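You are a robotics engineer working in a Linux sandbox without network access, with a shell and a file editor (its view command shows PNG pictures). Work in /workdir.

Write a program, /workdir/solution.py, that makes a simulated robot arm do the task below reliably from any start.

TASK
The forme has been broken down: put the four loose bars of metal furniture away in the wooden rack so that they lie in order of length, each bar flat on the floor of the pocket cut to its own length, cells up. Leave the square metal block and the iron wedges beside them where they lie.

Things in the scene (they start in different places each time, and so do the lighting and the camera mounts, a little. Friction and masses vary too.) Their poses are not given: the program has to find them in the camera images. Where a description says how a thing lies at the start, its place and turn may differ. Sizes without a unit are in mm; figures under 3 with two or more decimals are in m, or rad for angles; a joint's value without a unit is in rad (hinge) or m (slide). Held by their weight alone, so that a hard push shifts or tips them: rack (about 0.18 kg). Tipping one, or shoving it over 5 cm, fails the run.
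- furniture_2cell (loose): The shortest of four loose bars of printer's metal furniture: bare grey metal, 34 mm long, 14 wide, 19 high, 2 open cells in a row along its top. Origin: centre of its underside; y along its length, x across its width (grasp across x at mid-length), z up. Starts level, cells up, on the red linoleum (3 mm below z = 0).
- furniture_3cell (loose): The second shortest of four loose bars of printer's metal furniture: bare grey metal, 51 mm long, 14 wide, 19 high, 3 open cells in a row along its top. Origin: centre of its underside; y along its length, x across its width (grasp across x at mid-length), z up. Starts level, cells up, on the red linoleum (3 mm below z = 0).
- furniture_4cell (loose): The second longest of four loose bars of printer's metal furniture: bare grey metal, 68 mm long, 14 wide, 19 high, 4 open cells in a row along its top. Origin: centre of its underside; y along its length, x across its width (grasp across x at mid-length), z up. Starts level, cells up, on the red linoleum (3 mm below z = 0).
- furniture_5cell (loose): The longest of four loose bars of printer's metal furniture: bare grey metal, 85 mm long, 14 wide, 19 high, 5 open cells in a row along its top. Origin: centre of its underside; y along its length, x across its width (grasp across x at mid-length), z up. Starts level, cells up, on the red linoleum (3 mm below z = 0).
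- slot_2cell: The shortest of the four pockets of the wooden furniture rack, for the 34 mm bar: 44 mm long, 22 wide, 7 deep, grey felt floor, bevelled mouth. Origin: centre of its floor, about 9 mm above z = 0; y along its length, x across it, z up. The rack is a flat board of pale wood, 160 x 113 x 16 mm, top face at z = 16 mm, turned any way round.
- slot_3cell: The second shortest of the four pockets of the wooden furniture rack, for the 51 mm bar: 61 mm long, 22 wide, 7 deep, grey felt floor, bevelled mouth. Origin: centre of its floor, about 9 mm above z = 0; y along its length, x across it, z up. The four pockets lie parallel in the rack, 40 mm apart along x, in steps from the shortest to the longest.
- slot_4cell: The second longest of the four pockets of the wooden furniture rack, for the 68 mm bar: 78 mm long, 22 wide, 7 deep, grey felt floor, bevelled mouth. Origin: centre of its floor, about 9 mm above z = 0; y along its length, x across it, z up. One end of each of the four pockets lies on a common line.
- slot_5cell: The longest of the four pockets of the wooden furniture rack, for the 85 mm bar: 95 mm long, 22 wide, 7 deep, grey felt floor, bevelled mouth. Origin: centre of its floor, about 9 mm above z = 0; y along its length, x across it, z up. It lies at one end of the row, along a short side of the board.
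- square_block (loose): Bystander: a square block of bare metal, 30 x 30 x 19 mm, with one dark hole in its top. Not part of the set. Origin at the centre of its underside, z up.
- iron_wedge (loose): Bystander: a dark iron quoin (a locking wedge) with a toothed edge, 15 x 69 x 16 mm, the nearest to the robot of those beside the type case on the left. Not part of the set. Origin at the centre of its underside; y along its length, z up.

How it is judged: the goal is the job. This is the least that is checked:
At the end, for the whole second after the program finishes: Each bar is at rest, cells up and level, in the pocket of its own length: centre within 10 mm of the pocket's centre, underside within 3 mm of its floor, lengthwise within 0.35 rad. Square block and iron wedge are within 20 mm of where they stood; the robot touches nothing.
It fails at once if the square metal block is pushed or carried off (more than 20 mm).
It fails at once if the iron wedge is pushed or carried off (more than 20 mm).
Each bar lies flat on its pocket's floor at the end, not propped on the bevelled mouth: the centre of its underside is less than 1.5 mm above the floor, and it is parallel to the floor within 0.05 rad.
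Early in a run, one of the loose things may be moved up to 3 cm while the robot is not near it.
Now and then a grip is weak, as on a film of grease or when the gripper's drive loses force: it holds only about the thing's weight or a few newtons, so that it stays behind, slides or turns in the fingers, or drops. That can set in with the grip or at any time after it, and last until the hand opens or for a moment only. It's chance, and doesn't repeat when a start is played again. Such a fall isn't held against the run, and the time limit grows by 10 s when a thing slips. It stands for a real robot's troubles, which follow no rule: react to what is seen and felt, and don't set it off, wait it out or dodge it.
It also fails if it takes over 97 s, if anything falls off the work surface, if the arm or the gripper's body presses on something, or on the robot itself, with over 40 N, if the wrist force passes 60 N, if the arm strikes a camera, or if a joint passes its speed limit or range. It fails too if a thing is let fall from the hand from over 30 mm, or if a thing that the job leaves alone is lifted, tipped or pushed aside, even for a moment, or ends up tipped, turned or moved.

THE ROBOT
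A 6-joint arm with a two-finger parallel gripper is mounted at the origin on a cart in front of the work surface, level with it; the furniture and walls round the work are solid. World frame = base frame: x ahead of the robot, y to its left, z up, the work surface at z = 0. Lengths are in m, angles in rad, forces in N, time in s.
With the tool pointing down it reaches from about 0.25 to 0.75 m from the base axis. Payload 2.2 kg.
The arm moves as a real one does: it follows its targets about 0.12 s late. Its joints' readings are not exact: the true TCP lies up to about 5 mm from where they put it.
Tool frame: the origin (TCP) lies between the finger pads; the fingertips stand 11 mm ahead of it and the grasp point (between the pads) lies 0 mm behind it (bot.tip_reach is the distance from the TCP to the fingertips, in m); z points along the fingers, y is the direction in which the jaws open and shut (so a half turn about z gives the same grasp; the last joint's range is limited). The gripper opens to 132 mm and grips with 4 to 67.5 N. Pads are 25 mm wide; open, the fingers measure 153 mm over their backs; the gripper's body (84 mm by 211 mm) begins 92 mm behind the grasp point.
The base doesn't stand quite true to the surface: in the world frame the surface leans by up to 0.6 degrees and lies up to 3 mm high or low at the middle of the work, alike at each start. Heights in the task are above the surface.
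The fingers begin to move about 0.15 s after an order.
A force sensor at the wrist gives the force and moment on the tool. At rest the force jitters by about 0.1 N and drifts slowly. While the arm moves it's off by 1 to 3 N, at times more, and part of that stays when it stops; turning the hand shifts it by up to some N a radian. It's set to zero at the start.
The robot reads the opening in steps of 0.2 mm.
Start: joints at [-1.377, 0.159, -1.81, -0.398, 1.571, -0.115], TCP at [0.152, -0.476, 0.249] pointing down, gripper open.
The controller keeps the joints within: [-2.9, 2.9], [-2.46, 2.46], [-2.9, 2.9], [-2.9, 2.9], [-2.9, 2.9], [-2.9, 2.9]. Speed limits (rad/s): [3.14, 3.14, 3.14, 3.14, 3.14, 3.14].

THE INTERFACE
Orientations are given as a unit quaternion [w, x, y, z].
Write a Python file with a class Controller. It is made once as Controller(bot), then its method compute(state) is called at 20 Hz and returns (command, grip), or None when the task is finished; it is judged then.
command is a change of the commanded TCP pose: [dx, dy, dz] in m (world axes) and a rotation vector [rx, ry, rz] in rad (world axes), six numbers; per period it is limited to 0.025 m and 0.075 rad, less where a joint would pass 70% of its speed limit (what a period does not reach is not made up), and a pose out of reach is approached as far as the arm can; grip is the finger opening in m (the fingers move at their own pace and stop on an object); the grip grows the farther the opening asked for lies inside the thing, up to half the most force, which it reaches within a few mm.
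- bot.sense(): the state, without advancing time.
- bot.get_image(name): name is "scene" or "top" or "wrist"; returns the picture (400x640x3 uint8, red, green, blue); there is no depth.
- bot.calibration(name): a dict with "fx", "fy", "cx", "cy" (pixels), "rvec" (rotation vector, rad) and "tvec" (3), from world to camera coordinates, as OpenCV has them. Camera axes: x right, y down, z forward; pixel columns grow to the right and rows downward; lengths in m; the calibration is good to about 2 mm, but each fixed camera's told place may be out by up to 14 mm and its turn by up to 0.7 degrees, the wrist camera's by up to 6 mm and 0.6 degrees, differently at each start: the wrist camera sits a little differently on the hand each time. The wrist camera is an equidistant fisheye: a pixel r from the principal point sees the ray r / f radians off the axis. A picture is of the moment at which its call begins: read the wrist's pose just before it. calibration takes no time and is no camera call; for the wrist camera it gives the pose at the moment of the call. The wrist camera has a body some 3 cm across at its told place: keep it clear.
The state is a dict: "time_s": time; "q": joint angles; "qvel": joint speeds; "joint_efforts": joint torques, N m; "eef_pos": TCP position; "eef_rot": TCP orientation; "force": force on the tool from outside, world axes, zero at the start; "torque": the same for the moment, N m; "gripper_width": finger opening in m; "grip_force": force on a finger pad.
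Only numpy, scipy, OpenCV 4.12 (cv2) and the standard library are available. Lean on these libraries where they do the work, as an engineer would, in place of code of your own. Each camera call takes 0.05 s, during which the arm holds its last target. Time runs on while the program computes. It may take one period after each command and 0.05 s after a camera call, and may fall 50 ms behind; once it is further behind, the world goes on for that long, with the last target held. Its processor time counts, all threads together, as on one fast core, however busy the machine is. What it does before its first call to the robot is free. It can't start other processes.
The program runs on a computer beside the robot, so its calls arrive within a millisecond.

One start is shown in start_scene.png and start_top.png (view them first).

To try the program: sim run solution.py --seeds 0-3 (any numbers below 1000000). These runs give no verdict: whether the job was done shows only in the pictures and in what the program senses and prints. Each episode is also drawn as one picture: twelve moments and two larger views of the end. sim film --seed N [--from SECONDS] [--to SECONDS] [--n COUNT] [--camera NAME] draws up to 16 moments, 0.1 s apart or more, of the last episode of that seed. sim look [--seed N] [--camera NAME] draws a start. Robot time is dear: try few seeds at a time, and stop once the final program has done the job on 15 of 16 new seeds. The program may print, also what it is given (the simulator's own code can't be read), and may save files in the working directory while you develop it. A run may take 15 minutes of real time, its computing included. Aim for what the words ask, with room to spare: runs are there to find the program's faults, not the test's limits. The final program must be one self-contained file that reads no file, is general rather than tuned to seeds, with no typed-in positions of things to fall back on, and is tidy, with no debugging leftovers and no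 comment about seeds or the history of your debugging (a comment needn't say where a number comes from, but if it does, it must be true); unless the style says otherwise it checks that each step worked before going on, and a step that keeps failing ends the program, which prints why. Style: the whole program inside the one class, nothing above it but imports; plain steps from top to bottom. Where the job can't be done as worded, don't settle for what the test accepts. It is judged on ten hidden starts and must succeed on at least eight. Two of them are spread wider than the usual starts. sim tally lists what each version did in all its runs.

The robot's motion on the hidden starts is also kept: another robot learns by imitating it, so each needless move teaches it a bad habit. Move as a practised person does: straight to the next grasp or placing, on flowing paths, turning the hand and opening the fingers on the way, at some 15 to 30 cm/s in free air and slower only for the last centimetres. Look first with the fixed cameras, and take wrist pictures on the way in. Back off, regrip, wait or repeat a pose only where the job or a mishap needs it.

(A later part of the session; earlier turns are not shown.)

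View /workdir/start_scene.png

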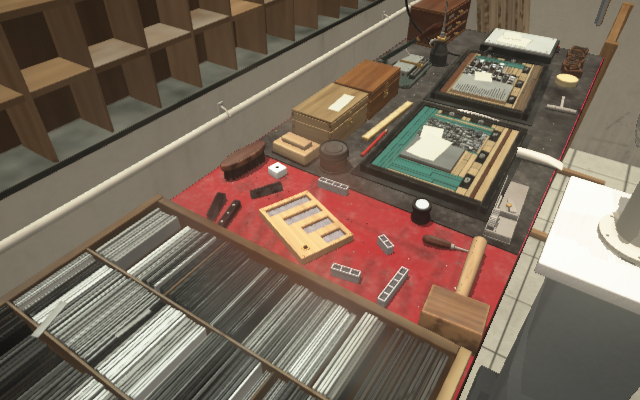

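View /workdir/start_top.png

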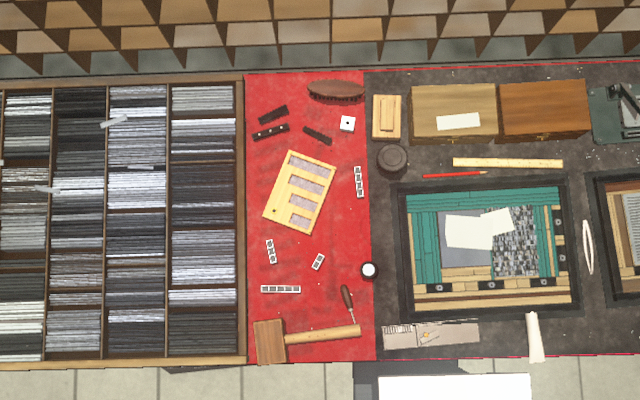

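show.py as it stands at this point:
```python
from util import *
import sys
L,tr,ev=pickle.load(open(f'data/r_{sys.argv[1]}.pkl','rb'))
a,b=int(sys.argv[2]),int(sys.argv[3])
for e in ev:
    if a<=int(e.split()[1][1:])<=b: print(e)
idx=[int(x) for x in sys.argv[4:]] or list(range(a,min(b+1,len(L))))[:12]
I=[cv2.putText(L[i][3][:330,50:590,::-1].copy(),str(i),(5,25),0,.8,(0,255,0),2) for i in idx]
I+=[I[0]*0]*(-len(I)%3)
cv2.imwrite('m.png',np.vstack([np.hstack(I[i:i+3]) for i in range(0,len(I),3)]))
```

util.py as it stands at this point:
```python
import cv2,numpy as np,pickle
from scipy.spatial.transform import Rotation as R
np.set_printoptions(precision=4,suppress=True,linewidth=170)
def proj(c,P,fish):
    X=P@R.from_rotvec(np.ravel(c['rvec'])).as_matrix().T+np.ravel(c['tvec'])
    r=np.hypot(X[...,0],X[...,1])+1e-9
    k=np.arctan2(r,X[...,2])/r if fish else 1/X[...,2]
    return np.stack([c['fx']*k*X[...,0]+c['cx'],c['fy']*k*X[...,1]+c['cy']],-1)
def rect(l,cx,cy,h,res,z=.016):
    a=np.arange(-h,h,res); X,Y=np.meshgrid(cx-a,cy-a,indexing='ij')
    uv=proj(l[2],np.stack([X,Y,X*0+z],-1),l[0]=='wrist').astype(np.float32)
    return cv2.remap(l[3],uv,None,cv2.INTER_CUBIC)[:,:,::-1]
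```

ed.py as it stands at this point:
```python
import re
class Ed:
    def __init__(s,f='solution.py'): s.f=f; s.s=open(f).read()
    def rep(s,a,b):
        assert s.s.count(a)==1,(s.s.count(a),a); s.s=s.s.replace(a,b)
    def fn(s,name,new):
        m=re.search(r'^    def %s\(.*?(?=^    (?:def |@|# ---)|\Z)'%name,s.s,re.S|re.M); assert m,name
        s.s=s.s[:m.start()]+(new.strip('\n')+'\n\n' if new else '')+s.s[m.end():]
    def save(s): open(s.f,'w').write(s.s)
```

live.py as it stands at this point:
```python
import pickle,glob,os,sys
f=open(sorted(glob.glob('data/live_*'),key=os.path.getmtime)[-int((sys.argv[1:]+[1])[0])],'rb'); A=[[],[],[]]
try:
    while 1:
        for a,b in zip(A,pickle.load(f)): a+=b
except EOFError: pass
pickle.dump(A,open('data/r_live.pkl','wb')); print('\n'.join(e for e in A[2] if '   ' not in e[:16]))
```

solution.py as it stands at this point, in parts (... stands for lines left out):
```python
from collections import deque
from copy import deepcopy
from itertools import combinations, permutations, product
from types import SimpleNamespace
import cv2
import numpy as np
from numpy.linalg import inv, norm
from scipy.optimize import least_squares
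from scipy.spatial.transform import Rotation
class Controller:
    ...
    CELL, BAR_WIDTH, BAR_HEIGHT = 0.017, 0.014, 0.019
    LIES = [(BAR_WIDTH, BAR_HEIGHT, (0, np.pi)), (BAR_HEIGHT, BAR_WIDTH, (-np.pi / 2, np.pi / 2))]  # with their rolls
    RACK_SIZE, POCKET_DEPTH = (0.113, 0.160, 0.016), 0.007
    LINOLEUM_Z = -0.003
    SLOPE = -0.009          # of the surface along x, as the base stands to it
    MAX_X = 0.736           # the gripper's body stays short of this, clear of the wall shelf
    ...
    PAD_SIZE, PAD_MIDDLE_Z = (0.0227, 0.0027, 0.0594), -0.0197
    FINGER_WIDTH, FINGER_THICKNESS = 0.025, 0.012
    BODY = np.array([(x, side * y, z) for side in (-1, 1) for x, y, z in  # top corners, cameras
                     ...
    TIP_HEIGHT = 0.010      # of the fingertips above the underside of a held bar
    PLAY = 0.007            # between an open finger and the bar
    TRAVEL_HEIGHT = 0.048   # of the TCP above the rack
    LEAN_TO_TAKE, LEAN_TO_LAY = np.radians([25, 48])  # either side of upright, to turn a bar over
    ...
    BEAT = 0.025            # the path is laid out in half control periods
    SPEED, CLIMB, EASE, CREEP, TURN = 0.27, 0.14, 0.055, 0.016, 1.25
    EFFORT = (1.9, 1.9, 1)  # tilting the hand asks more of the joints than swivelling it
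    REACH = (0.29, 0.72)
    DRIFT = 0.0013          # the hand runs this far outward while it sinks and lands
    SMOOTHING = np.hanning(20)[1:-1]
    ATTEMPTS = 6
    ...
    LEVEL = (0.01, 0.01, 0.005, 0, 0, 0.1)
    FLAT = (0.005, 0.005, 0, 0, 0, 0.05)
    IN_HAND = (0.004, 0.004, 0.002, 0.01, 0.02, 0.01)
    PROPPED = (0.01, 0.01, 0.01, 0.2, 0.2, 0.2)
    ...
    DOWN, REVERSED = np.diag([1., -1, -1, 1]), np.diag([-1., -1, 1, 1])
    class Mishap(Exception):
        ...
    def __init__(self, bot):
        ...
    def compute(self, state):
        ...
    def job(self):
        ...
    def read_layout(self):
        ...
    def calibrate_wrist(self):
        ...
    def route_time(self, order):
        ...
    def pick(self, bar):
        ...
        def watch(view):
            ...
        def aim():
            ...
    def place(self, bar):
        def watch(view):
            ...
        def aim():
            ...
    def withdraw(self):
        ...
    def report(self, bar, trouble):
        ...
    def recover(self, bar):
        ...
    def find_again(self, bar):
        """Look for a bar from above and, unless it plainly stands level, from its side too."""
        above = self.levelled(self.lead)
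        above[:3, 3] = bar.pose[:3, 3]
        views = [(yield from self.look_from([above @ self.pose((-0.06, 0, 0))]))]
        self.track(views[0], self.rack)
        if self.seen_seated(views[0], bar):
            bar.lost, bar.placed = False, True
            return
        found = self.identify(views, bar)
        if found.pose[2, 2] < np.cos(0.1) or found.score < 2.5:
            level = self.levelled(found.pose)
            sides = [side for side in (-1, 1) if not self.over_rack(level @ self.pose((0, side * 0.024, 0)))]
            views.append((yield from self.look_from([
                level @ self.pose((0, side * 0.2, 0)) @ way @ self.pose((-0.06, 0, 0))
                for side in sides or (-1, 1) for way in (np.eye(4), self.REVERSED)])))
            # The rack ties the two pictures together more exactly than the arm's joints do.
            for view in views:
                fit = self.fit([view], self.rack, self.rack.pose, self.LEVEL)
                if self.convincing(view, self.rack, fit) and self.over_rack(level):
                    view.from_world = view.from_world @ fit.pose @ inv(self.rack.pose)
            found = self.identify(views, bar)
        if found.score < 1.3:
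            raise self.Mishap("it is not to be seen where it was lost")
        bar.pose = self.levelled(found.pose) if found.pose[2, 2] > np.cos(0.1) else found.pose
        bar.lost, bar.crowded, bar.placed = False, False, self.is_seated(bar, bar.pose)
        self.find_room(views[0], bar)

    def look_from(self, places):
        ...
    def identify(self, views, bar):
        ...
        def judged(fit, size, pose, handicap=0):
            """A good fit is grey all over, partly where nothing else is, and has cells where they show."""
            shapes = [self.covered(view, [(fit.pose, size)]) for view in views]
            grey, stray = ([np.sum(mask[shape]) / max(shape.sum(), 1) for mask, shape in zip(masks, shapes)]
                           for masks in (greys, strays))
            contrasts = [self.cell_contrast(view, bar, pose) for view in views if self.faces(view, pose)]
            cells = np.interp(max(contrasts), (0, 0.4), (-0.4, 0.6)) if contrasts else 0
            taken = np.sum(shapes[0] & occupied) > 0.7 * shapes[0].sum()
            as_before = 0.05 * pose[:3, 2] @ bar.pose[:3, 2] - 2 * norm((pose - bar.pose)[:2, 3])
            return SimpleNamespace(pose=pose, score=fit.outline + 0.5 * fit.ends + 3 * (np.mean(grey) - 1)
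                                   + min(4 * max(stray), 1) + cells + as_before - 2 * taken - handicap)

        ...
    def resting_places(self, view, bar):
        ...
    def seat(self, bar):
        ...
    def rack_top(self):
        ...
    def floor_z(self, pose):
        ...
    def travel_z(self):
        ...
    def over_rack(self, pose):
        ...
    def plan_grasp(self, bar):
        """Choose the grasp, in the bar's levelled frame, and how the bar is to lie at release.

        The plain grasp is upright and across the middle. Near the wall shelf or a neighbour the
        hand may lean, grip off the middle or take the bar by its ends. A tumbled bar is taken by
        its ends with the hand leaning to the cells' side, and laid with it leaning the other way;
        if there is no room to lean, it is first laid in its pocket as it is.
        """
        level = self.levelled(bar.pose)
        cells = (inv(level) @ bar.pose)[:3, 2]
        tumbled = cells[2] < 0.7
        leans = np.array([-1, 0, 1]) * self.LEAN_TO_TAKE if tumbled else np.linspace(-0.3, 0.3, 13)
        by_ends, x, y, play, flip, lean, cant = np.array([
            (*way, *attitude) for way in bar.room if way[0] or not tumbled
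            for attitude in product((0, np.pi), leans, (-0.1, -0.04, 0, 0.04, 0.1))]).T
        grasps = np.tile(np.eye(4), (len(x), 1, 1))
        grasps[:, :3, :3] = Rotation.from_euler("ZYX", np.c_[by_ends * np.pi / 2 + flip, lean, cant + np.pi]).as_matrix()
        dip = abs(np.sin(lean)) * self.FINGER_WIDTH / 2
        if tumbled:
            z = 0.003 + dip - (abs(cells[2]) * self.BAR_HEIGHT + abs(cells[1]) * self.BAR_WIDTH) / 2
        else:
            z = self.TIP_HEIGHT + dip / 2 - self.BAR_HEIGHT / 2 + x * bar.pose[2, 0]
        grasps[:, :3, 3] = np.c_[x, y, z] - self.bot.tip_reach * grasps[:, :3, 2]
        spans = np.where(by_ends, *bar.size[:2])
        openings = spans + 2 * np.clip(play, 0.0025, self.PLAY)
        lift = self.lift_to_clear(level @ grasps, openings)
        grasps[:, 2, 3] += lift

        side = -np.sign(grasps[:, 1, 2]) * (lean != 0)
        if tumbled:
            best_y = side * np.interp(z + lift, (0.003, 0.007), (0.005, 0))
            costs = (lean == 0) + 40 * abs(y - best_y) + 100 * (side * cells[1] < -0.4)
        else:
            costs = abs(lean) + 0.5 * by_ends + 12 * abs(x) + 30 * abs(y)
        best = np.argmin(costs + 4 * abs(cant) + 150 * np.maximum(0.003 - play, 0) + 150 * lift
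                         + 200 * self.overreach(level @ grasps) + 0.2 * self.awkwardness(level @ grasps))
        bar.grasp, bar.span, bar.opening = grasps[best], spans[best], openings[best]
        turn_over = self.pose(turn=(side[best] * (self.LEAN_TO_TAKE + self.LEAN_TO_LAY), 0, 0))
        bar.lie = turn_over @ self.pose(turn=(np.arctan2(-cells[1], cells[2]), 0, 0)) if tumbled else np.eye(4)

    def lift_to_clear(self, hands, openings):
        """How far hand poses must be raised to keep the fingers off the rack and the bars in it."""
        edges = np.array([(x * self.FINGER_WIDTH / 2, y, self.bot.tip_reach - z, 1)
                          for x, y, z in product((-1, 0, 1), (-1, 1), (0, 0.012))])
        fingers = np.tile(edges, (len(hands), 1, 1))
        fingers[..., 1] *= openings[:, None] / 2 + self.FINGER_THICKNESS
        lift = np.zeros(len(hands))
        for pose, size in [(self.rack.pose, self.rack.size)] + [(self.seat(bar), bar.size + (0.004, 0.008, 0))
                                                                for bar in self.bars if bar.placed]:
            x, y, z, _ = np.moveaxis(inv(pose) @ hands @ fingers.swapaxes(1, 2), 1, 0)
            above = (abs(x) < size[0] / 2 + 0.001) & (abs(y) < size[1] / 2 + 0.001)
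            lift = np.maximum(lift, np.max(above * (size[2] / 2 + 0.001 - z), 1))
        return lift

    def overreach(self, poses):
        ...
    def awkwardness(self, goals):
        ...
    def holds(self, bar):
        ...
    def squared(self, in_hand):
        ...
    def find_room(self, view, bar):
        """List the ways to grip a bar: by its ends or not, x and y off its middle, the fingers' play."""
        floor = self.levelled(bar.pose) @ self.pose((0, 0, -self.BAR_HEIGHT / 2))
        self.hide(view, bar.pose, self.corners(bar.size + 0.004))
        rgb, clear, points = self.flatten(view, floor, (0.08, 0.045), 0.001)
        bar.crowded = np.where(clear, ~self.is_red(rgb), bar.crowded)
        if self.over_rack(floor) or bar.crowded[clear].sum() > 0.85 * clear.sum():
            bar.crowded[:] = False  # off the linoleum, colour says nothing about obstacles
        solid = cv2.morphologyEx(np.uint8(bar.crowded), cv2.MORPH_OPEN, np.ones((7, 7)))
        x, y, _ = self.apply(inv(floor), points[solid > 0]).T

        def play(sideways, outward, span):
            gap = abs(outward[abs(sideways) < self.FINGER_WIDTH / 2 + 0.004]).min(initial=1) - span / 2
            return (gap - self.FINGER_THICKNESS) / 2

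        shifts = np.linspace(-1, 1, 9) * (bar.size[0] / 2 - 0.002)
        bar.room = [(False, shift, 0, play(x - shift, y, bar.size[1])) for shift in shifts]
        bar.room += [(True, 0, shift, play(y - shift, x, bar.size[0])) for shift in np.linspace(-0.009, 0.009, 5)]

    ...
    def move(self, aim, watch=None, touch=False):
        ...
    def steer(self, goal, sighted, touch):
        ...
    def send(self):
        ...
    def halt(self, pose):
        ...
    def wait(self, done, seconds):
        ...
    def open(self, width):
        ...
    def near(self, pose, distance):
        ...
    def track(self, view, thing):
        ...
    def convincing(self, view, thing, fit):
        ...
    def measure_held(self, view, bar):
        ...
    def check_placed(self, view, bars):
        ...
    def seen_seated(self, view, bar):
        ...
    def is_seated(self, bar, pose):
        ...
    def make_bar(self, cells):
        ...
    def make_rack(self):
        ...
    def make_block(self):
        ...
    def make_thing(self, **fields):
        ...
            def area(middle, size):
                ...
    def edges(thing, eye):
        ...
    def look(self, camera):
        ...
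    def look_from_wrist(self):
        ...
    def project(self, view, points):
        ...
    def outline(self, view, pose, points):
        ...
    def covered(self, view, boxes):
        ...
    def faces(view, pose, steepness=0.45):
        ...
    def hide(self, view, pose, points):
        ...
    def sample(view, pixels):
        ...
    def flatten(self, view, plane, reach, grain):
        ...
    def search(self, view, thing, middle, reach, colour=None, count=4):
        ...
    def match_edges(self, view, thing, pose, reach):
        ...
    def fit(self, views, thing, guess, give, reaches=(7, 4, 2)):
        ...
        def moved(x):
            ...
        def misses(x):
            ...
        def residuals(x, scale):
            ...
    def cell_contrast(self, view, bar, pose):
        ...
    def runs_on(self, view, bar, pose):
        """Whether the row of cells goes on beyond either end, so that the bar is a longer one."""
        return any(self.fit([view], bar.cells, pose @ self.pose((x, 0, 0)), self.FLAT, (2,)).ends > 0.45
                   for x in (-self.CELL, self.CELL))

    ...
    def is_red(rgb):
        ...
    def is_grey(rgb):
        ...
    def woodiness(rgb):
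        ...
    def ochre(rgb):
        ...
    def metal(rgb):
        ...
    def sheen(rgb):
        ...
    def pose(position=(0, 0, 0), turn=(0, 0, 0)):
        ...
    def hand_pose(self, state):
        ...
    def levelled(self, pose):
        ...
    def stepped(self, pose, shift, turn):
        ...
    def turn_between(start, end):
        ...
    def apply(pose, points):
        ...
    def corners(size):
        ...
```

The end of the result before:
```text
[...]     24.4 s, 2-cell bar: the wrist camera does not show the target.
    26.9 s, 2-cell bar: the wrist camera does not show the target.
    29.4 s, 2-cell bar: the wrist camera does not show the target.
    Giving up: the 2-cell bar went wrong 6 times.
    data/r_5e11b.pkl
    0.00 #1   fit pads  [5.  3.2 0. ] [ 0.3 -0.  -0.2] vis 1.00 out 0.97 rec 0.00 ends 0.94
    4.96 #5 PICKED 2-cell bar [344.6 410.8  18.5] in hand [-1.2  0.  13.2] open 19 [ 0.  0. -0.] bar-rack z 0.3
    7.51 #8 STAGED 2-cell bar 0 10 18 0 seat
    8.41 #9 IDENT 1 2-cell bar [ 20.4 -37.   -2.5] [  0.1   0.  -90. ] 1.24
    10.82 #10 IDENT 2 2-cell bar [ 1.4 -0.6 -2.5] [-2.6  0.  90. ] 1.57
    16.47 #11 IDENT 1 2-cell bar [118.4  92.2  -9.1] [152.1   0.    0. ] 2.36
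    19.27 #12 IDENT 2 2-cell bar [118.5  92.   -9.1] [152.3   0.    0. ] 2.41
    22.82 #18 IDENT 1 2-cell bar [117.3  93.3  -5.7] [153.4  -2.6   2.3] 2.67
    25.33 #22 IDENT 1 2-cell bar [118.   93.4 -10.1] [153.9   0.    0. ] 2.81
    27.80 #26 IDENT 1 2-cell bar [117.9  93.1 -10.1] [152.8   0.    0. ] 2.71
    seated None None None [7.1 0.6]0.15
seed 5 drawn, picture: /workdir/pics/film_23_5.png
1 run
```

```bash
cd /workdir; python3 show.py 5e11b 2 4 0 9 10 11 12 18 | cut -c1-120;  python3 -c "
from util import *
L,tr,ev=pickle.load(open(f'data/r_5e11b.pkl','rb'))
for st,p,g in tr:
    if 13.9<st['time_s']<15: print(round(st['time_s'],2),(st['eef_pos']*1e3).round(1),(p*1e3).round(1),round(st['gripper_width'],4),round(g,4),round(st['grip_force'],1),st['force'].round(1))
"; sim film --seed 5 --from 13.8 --to 15.2 --n 4 --camera wrist
```

View /workdir/m.png

```text
3.36 #2   fit rack  [476.9 200.4   5. ] [12.8  0.   0. ] vis 0.77 out 0.93 rec 0.89 ends 0.38
3.36 #2   fit 2-cell bar  [342.5 412.3   1. ] [0.3 0.  0. ] vis 1.00 out 1.00 rec 1.00 ends 1.00
3.36 #2   fit 2-cell bar flat [358.5 413.2   1. ] [0.9 0.  0. ] vis 1.00 out 0.00 rec 0.72 ends 0.36
3.36 #2   fit 2-cell bar flat [343.  410.4   4.7] [0.6 0.  0. ] vis 1.00 out 1.00 rec 1.00 ends 1.00
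3.71 #3   fit rack  [476.2 201.    5.5] [12.7  0.   0. ] vis 0.89 out 0.98 rec 0.73 ends 0.79
3.71 #3   fit 2-cell bar  [342.5 410.9   1.8] [0.4 0.  0. ] vis 1.00 out 1.00 rec 1.00 ends 1.00
3.71 #3   fit 2-cell bar flat [343.3 410.3   5.3] [0.1 0.  0. ] vis 1.00 out 1.00 rec 1.00 ends 1.00
3.91 #4   fit rack  [476.2 201.3   5. ] [12.7  0.   0. ] vis 1.00 out 0.99 rec 0.84 ends 0.90
3.91 #4   fit 2-cell bar  [342.7 410.6   2.5] [0.7 0.  0. ] vis 0.77 out 1.00 rec 1.00 ends 1.00
3.91 #4   fit 2-cell bar flat [343.4 410.5   5.3] [0.6 0.  0. ] vis 0.77 out 1.00 rec 1.00 ends 1.00
13.92 [440.3 242.8  34.1] [440.1 243.8  26.9] 0.0479 0.048 0.0 [ 0.3 -0.9  0.1]
13.97 [440.2 243.   31.6] [440.1 243.8  26. ] 0.0479 0.048 0.0 [ 0.5 -1.   0.1]
14.02 [440.  243.1  29.5] [440.1 243.8  25.5] 0.0479 0.048 0.0 [ 0.5 -0.9 -0.2]
14.07 [440.1 243.3  28.1] [440.1 243.8  28.1] 0.0479 0.026 3.5 [-1.5 -2.9  5.8]
14.12 [440.7 243.8  28. ] [440.1 243.8  28.1] 0.0479 0.026 5.0 [-2.  -1.7 10. ]
14.17 [440.9 244.   28.1] [440.1 243.8  28.1] 0.0479 0.026 4.4 [-1.6 -1.8  8.8]
14.22 [440.9 244.   28.1] [440.1 243.8  28.1] 0.0479 0.026 4.4 [-1.8 -2.3  8.6]
14.27 [440.8 244.1  28. ] [440.1 243.8  28.1] 0.0418 0.026 2.4 [-1.3 -1.   4.4]
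14.32 [440.8 244.1  27.9] [440.1 243.8  28.1] 0.0322 0.026 0.9 [ 0.1 -1.2  2.1]
14.37 [440.6 244.   27.8] [440.1 243.8  28.1] 0.0282 0.026 1.6 [ 0.1 -1.4  2.7]
14.42 [440.6 244.   27.8] [440.1 243.8  28.1] 0.0267 0.026 2.2 [ 1.4 -1.4  4.1]
14.47 [440.5 244.   27.8] [440.1 243.8  28.1] 0.0263 0.026 2.2 [ 1.4 -1.4  3.8]
14.52 [440.3 244.   27.8] [440.1 243.8  28.1] 0.0261 0.026 1.7 [ 0.9 -0.9  2.5]
14.57 [440.2 243.8  27.9] [440.1 243.8  28.1] 0.0261 0.026 1.1 [ 0.8 -0.6  1.3]
14.62 [440.1 243.7  28. ] [440.1 243.8  28.1] 0.0261 0.026 0.6 [ 0.6 -0.7  0.8]
14.67 [440.1 243.6  28.1] [440.1 243.8  28.1] 0.0261 0.048 0.2 [ 0.3 -0.9  0.2]
14.72 [440.1 243.6  28.2] [440.1 243.8  28.1] 0.0259 0.048 0.1 [ 0.4 -0.9  0. ]
14.77 [440.2 243.5  28.4] [440.1 243.8  28.1] 0.0259 0.048 0.0 [ 0.1 -1.  -0.1]
14.82 [440.3 243.5  28.6] [440.1 243.8  28.1] 0.0259 0.048 0.0 [-0.  -1.3 -0.4]
14.87 [440.3 243.5  28.7] [440.1 243.8  28.1] 0.0322 0.048 0.0 [ 0.2 -1.1 -0. ]
14.92 [440.4 243.5  28.9] [440.1 243.8  28.1] 0.0418 0.048 0.0 [ 0.2 -0.9 -0.1]
14.97 [440.5 243.6  29. ] [440.1 243.8  28.2] 0.0459 0.048 0.0 [ 0.2 -0.9 -0.1]
picture: /workdir/pics/part_3_5.png
```

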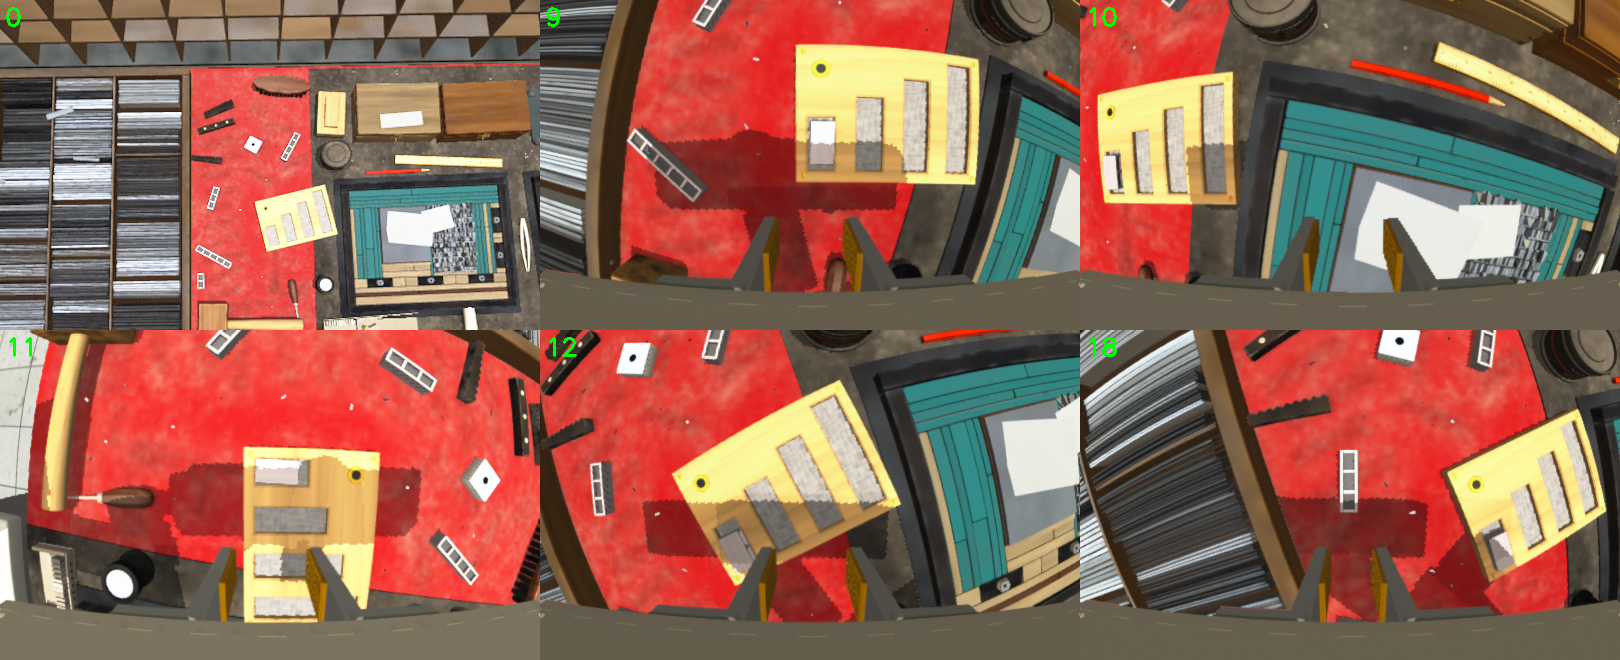

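```bash
cd /workdir; python3 -c "
from util import *
L,tr,ev=pickle.load(open(f'data/r_5e11b.pkl','rb'))
for st,p,g in tr:
    if 14.0<st['time_s']<14.15: print(R.from_quat(st['eef_rot'],scalar_first=True).as_euler('ZYX',True))
print('\n'.join(e for e in ev if '#9 ' in e or '#10 ' in e))
z=lambda i,x,y:cv2.resize(L[i][3][y-45:y+45,x-45:x+45,::-1],None,fx=6,fy=6,interpolation=cv2.INTER_CUBIC)
cv2.imwrite('m.png',np.hstack([z(9,332,143),z(10,85,172),z(11,332,141)]))
"; sim film --seed 5 --from 13.9 --to 14.7 --n 4 --camera scene
```

View /workdir/m.png

View /workdir/pics/part_3_5.png

```text
[ 99.9953 -25.1144 174.3216]
[100.0173 -25.1536 174.2951]
[100.1088 -25.2421 174.1131]
8.41 #9   fit rack  [476.1 200.4   4.4] [12.7  0.   0. ] vis 1.00 out 1.00 rec 0.81 ends 0.93
8.41 #9   fit 2-cell bar seated [-2.  -2.3  0. ] [-0.  0.  0.] vis 1.00 out 0.00 rec 0.03 ends 0.00
8.41 #9   fit 2-cell bar seated [-2.   2.4  0. ] [0. 0. 0.] vis 1.00 out 0.00 rec 0.03 ends 0.00
8.41 #9   fit 2-cell bar seated [ 2.9 -1.5  0. ] [-0.2  0.   0. ] vis 1.00 out 0.00 rec 0.10 ends 0.00
8.41 #9   fit 2-cell bar seated [2.5 1.5 0. ] [0.2 0.  0. ] vis 1.00 out 0.00 rec 0.10 ends 0.00
8.41 #9   search 2-cell bar 10
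8.41 #9   search 2-cell bar 10
8.41 #9 IDENT 1 2-cell bar [ 20.4 -37.   -2.5] [  0.1   0.  -90. ] 1.24
10.82 #10   fit rack  [476.1 200.4   4.4] [12.7  0.   0. ] vis 1.00 out 1.00 rec 0.79 ends 0.88
10.82 #10   fit rack  [476.4 201.6   4.6] [12.7  0.   0. ] vis 1.00 out 0.93 rec 0.71 ends 0.87
10.82 #10   search 2-cell bar 10
10.82 #10   search 2-cell bar 10
10.82 #10 IDENT 2 2-cell bar [ 1.4 -0.6 -2.5] [-2.6  0.  90. ] 1.57
picture: /workdir/pics/part_4_5.png
```

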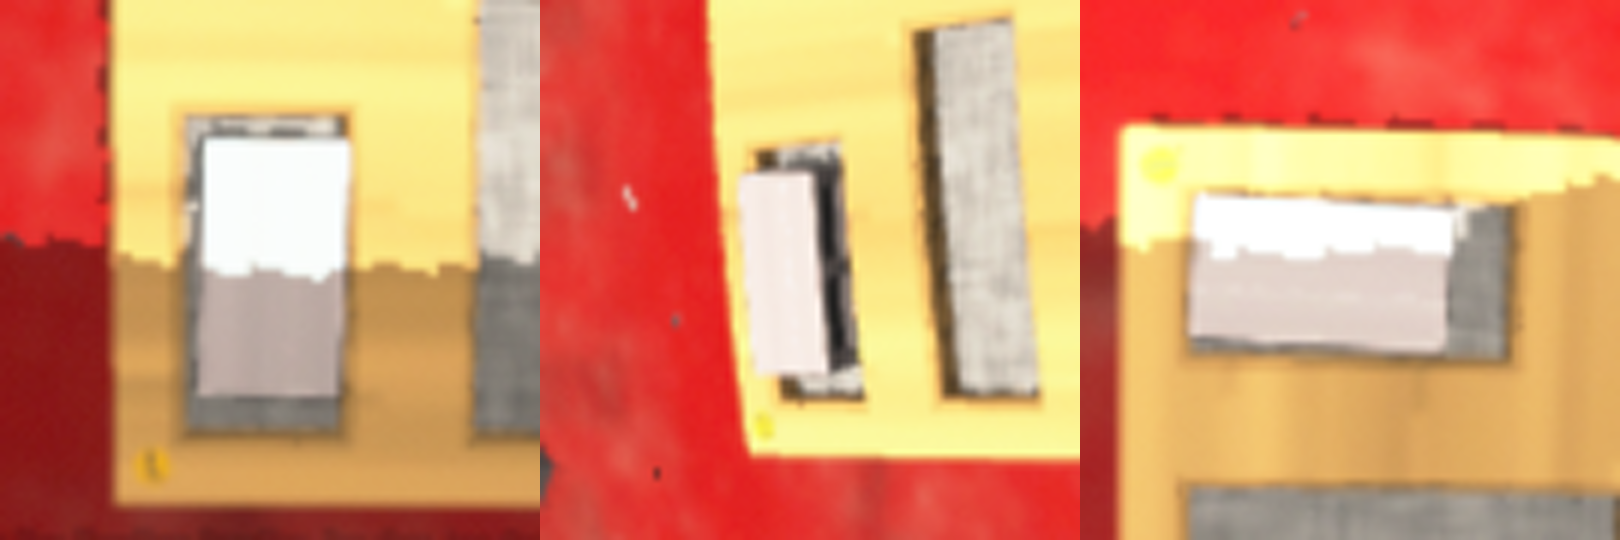

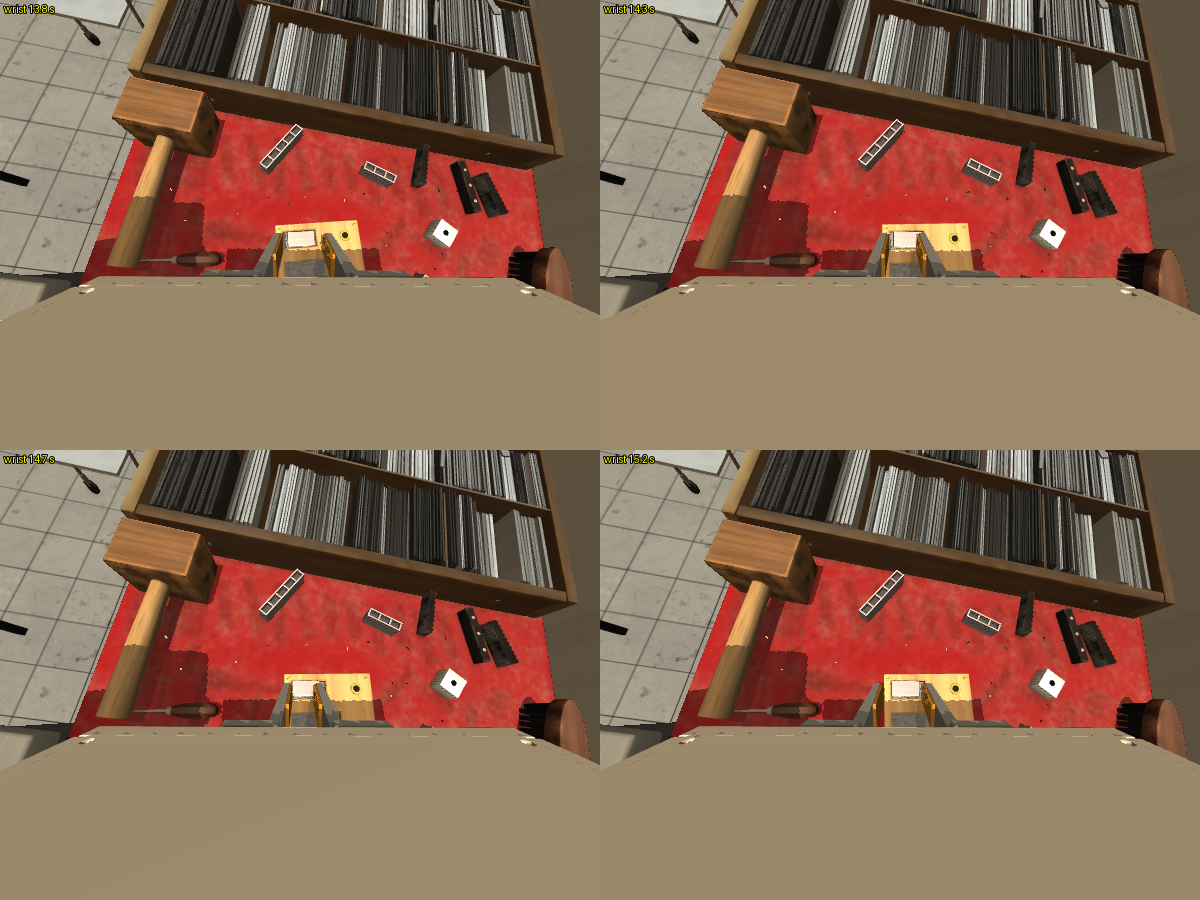

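```bash
cd /workdir; python3 - <<'E'
from ed import Ed
e=Ed()
e.rep("leans, (-0.1, -0.04, 0, 0.04, 0.1))]).T","leans, [0] if way[0] else [-0.1, -0.04, 0, 0.04, 0.1])]).T")
e.rep("product((-1, 0, 1), (-1, 1), (0, 0.012))","product((-1, 0, 1), (-1, -0.5, 0.5, 1), (0, 0.012))")
e.rep("(0.003, 0.007), (0.005, 0))","(0.002, 0.006), (0.005, -0.003))")
e.rep("np.linspace(-0.009, 0.009, 5)","np.linspace(-0.009, 0.009, 7)")
e.rep("- 2 * norm((pose - bar.pose)[:2, 3])","- 6 * max(norm((pose - bar.pose)[:2, 3]) - 0.02, 0)")
e.rep("found.score < 1.3","found.score < 1.1")
e.rep("found.score < 2.5","found.score < 2.3")
e.rep("        self.track(views[0], self.rack)\n","""        for thing in [self.rack] + [other for other in self.bars if not other.placed and not other.lost]:
            self.track(views[0], thing)
""")
e.rep("self.FLAT, (2,)).ends > 0.45","self.FLAT, (2,)).ends > 0.4")
e.save()
E
(cat solution.py dev_tail.py stage_tail.py; echo "STAGES=[(0,10,18,0,'seat'),(18,0,18,0,'seat'),(0,5,26,35,'seat'),(0,-12,26,0,'seat')]") > dev.py; sim run dev.py --seeds 5 | tee o.txt; grep -q stopped o.txt && python3 live.py
```

```text
seed 5: ran (84.28 s, 5.53 s of it while the program computed)
  peaks (forces smoothed over 0.04 s; joint_speed as a share of its limit): {'wrist_N': 12.6, 'joint_speed': 0.45}
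  printed:
    7.6 s, 2-cell bar: staged.
    25.1 s, 3-cell bar: staged.
    37.5 s, 5-cell bar: staged.
    42.5 s, 5-cell bar: it is not seated.
    48.5 s, 4-cell bar: staged.
    54.9 s, 4-cell bar: it slipped from the fingers.
    59.6 s, 4-cell bar: it is not seated.
    67.6 s, 4-cell bar: it slipped from the fingers.
    69.0 s, 4-cell bar: the fingers did not close on its faces.
    82.0 s, 4-cell bar: it is not seated.
    Giving up: the 4-cell bar went wrong 6 times.
    data/r_fe580.pkl
    0.00 #1   fit pads  [5.  3.2 0. ] [ 0.3 -0.  -0.2] vis 1.00 out 0.97 rec 0.00 ends 0.94
    5.00 #5 PICKED 2-cell bar [343.9 410.2  17.8] in hand [-0.2  0.  12.6] open 19 [ 0.  0. -0.] bar-rack z 0.2
    7.60 #8 STAGED 2-cell bar 0 10 18 0 seat
    8.50 #9 IDENT 1 2-cell bar [ 20.4 -37.   -2.5] [  0.1   0.  -90. ] 1.11
    10.86 #10 IDENT 2 2-cell bar [ 0.8  1.3 -2.5] [-0.2  0.  90. ] 1.48
    14.55 #10 PICKED 2-cell bar [439.4 252.9  29.7] in hand [-5.4  0.  16.5] open 48 [ 90. -25.  -0.] bar-rack z 8.0
    17.75 #11 RELEASE [-0.9 -1.   3.4] [-1.7 -0.1  6.6] grip 37
    21.10 #15 PICKED 3-cell bar [543.5 368.   16.6] in hand [ 0.6  0.  12.9] open 28 [ 0.  0. -0.] bar-rack z -0.6
    25.15 #18 STAGED 3-cell bar 18 0 18 0 seat
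    26.10 #19 IDENT 1 3-cell bar [12.6  1.1 -1.8] [ 5.1 -2.6 -1.5] 1.75
    28.23 #20 IDENT 2 3-cell bar [13.8  1.4  2.8] [ 5.2 -9.  -0.7] 2.09
    31.12 #20 PICKED 3-cell bar [464.8 221.2  29.6] in hand [-0.1  0.  12.4] open 28 [ 0.  0. -0.] bar-rack z 13.3
    32.42 #21 RELEASE [-1.3 -0.5 -0.6] [-1.  -0.9  1.9] grip 34
    35.02 #25 PICKED 5-cell bar [394.9 382.   16.9] in hand [ 0.2  0.  12.4] open 28 [ 0.  0. -0.] bar-rack z 1.1
    37.52 #28 STAGED 5-cell bar 0 5 26 35 seat
    38.52 #29 IDENT 1 5-cell bar [-1.7  6.4  7. ] [35.2  0.   0. ] 2.89
    40.67 #29 PICKED 5-cell bar [485.9 149.8  34.2] in hand [ 0.2  0.  12.4] open 28 [ 0.  0. -0.] bar-rack z 17.5
    42.27 #30 RELEASE [-1.1 -0.4  0.8] [-2.8 -0.8  7.5] grip 34
    45.82 #35 PICKED 4-cell bar [638.5 207.8  14.8] in hand [-0.4  0.  12.5] open 28 [180.   0.   0.] bar-rack z -1.4
    48.52 #37 STAGED 4-cell bar 0 -12 26 0 seat
    49.32 #38 IDENT 1 4-cell bar [ 1.   0.1 11.8] [  0.    0.2 -78.3] 1.17
    51.18 #39 IDENT 2 4-cell bar [ 2.5  1.1 -2.5] [ -0.9   0.  -90. ] 2.17
    54.52 #39 PICKED 4-cell bar [472.1 183.9  28.5] in hand [ 6.1  0.  16.1] open 82 [90. 25. -0.] bar-rack z 8.0
    56.32 #40 PICKED 4-cell bar [472.  183.8  28. ] in hand [ 5.9  0.  15.6] open 82 [90. 25. -0.] bar-rack z 8.5
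    59.27 #41 RELEASE [-0.7 -0.3  9.5] [-1.9 -2.8  7.3] grip 37
    61.82 #43 IDENT 1 4-cell bar [-0.4  2.8 12.2] [ -0.2   2.8 -76. ] 1.34
    64.25 #44 IDENT 2 4-cell bar [1.4 2.3 0.4] [ -0.3  -0.1 115.8] 1.94
    67.58 #44 PICKED 4-cell bar [467.6 174.7  29.4] in hand [ 1.3  0.  16.7] open 82 [ 90. -25.  -0.] bar-rack z 10.9
    70.53 #45 IDENT 1 4-cell bar [-3.9  1.5 -7.4] [ -0.3   3.9 -61.7] 0.88
    73.00 #46 IDENT 2 4-cell bar [ 5.2  1.7 -0.7] [ -0.5   0.  111.8] 2.05
    76.41 #46 PICKED 4-cell bar [479.  182.5  29.5] in hand [-1.9  0.  16.5] open 82 [ 90. -25.  -0.] bar-rack z 9.8
    79.36 #47 RELEASE [-1.6 -0.7  3.6] [-2.   0.2  3.7] grip 35
    seated [ 0.  -0.7]1.00 [-2.  -1.5]0.00 [-0.8 -0.6]1.00 [ 1.  -0.3]1.00
seed 5 drawn, picture: /workdir/pics/film_24_5.png
1 run
```

```bash
cd /workdir; python3 show.py fe580 31 31 31 38 39 42 43 44 45 48 49| cut -c1-120;  python3 -c "
from util import *
L,tr,ev=pickle.load(open(f'data/r_fe580.pkl','rb'))
for st,p,g in tr:
    if 54.3<st['time_s']<55 or 58.9<st['time_s']<59.6: print(round(st['time_s'],2),(st['eef_pos']*1e3).round(1),(p*1e3).round(1),round(st['gripper_width'],4),round(g,4),round(st['grip_force'],1),st['force'].round(1))
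"; sim tally | tail -2
```

View /workdir/m.png

```text
42.52 #31   fit rack  [473.1 202.1   2.7] [15.1  0.   0. ] vis 0.59 out 1.00 rec 0.83 ends 0.00
42.52 #31   fit 5-cell bar seated [-0.3 -0.5  0. ] [0.1 0.  0. ] vis 0.81 out 0.00 rec 0.86 ends 0.00
42.52 #31   fit 5-cell bar seated [-0.3 -0.5  0. ] [0.1 0.  0. ] vis 0.81 out 0.00 rec 0.90 ends 0.00
42.52 #31   fit 5-cell bar seated [-0.3 -0.5  0. ] [0.1 0.  0. ] vis 0.81 out 0.00 rec 0.86 ends 0.00
42.52 #31   fit 5-cell bar seated [-0.4 -0.5  0. ] [0.1 0.  0. ] vis 0.81 out 0.00 rec 0.81 ends 0.00
54.32 [472.4 184.   28.7] [471.9 184.2  27.6] 0.082 0.06 0.0 [ 0.2 -0.5  0.3]
54.37 [472.3 184.   28.7] [471.9 184.2  27.6] 0.082 0.06 0.0 [ 0.  -0.4  0.5]
54.42 [472.2 183.9  28.6] [471.9 184.2  27.6] 0.082 0.06 0.0 [ 0.1 -0.5  0.2]
54.47 [472.2 183.9  28.6] [471.9 184.2  27.6] 0.0759 0.06 0.0 [ 0.1 -0.5  0.3]
54.52 [472.1 183.9  28.5] [471.9 184.2  27.7] 0.0667 0.06 34.8 [ 0.1 -0.5 -0.3]
54.57 [472.1 183.8  28.5] [471.9 184.2  28.1] 0.0663 0.06 33.7 [ 0.1 -0.3  0.3]
54.62 [472.1 183.8  28.5] [471.9 184.2  30.3] 0.0663 0.06 33.7 [-0.1 -0.3  0.5]
54.67 [472.1 183.8  28.5] [471.9 184.1  35.6] 0.0663 0.06 33.7 [ 0.1 -0.2  0.4]
54.77 [472.1 183.8  28.5] [471.9 184.   40.6] 0.0675 0.06 5.7 [ 0.6 -0.3  0.2]
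54.82 [471.5 183.5  29.3] [471.9 183.8  46.1] 0.0675 0.06 5.3 [ 0.2 -0.5 -1.3]
54.87 [470.7 183.9  32.2] [472.  183.4  51.1] 0.0651 0.06 0.8 [-0.4 -1.4 -1. ]
54.92 [470.3 185.6  37.2] [472.  183.   54.9] 0.0618 0.082 0.0 [ 0.8  0.6 -0.8]
54.97 [470.5 186.6  43.2] [472.  182.6  57.2] 0.0606 0.082 0.0 [ 0.3 -0.2  0.7]
58.92 [472.4 165.9  38.7] [473.2 164.7  31.6] 0.0665 0.06 33.7 [ 0.4 -1.4 -1.2]
58.97 [471.9 165.7  36.7] [473.2 164.7  30.1] 0.0665 0.06 33.7 [-0.3 -1.7 -1.2]
59.02 [472.2 165.4  35. ] [473.2 164.7  28.8] 0.0665 0.06 33.7 [-0.  -1.4 -1.2]
59.07 [472.7 165.1  33.4] [473.2 164.7  27.7] 0.0665 0.06 33.7 [ 0.3 -0.9 -1.3]
59.12 [473.  164.8  31.9] [473.2 164.7  26.8] 0.0665 0.06 33.7 [ 0.5 -1.3 -1. ]
59.17 [473.2 164.6  30.5] [473.2 164.7  26. ] 0.0665 0.06 33.7 [ 0.5 -1.1 -1.2]
59.22 [473.4 164.5  29.3] [473.2 164.7  25.2] 0.0665 0.06 34.0 [ 0.3 -1.  -0.8]
59.27 [473.8 164.7  28.7] [473.2 164.7  28.7] 0.0667 0.082 37.4 [-1.9 -2.8  7.3]
59.32 [474.3 164.9  28.5] [473.2 164.7  28.7] 0.0667 0.082 39.5 [-2.9 -2.9 12.1]
59.37 [474.4 164.9  28.5] [473.2 164.7  28.7] 0.0667 0.082 39.1 [-3.2 -2.2 12. ]
59.42 [474.4 164.9  28.5] [473.2 164.7  28.7] 0.0667 0.082 39.1 [-3.2 -2.4 12. ]
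59.47 [474.7 165.   28.8] [473.2 164.7  28.7] 0.0726 0.082 4.2 [2.2 0.5 7.7]
59.52 [474.7 165.1  28.8] [473.2 164.7  28.7] 0.0787 0.082 4.1 [2.5 0.4 7.7]
59.57 [474.7 165.   28.8] [473.2 164.7  28.7] 0.0808 0.082 4.1 [2.2 0.2 7.9]
version 15, dev.py: 1 runs, on seeds 5; peak wrist force 13 N, highest fall 7 mm, largest shift of a thing to be left alone 0 mm
The program as it stands hasn't run.
```

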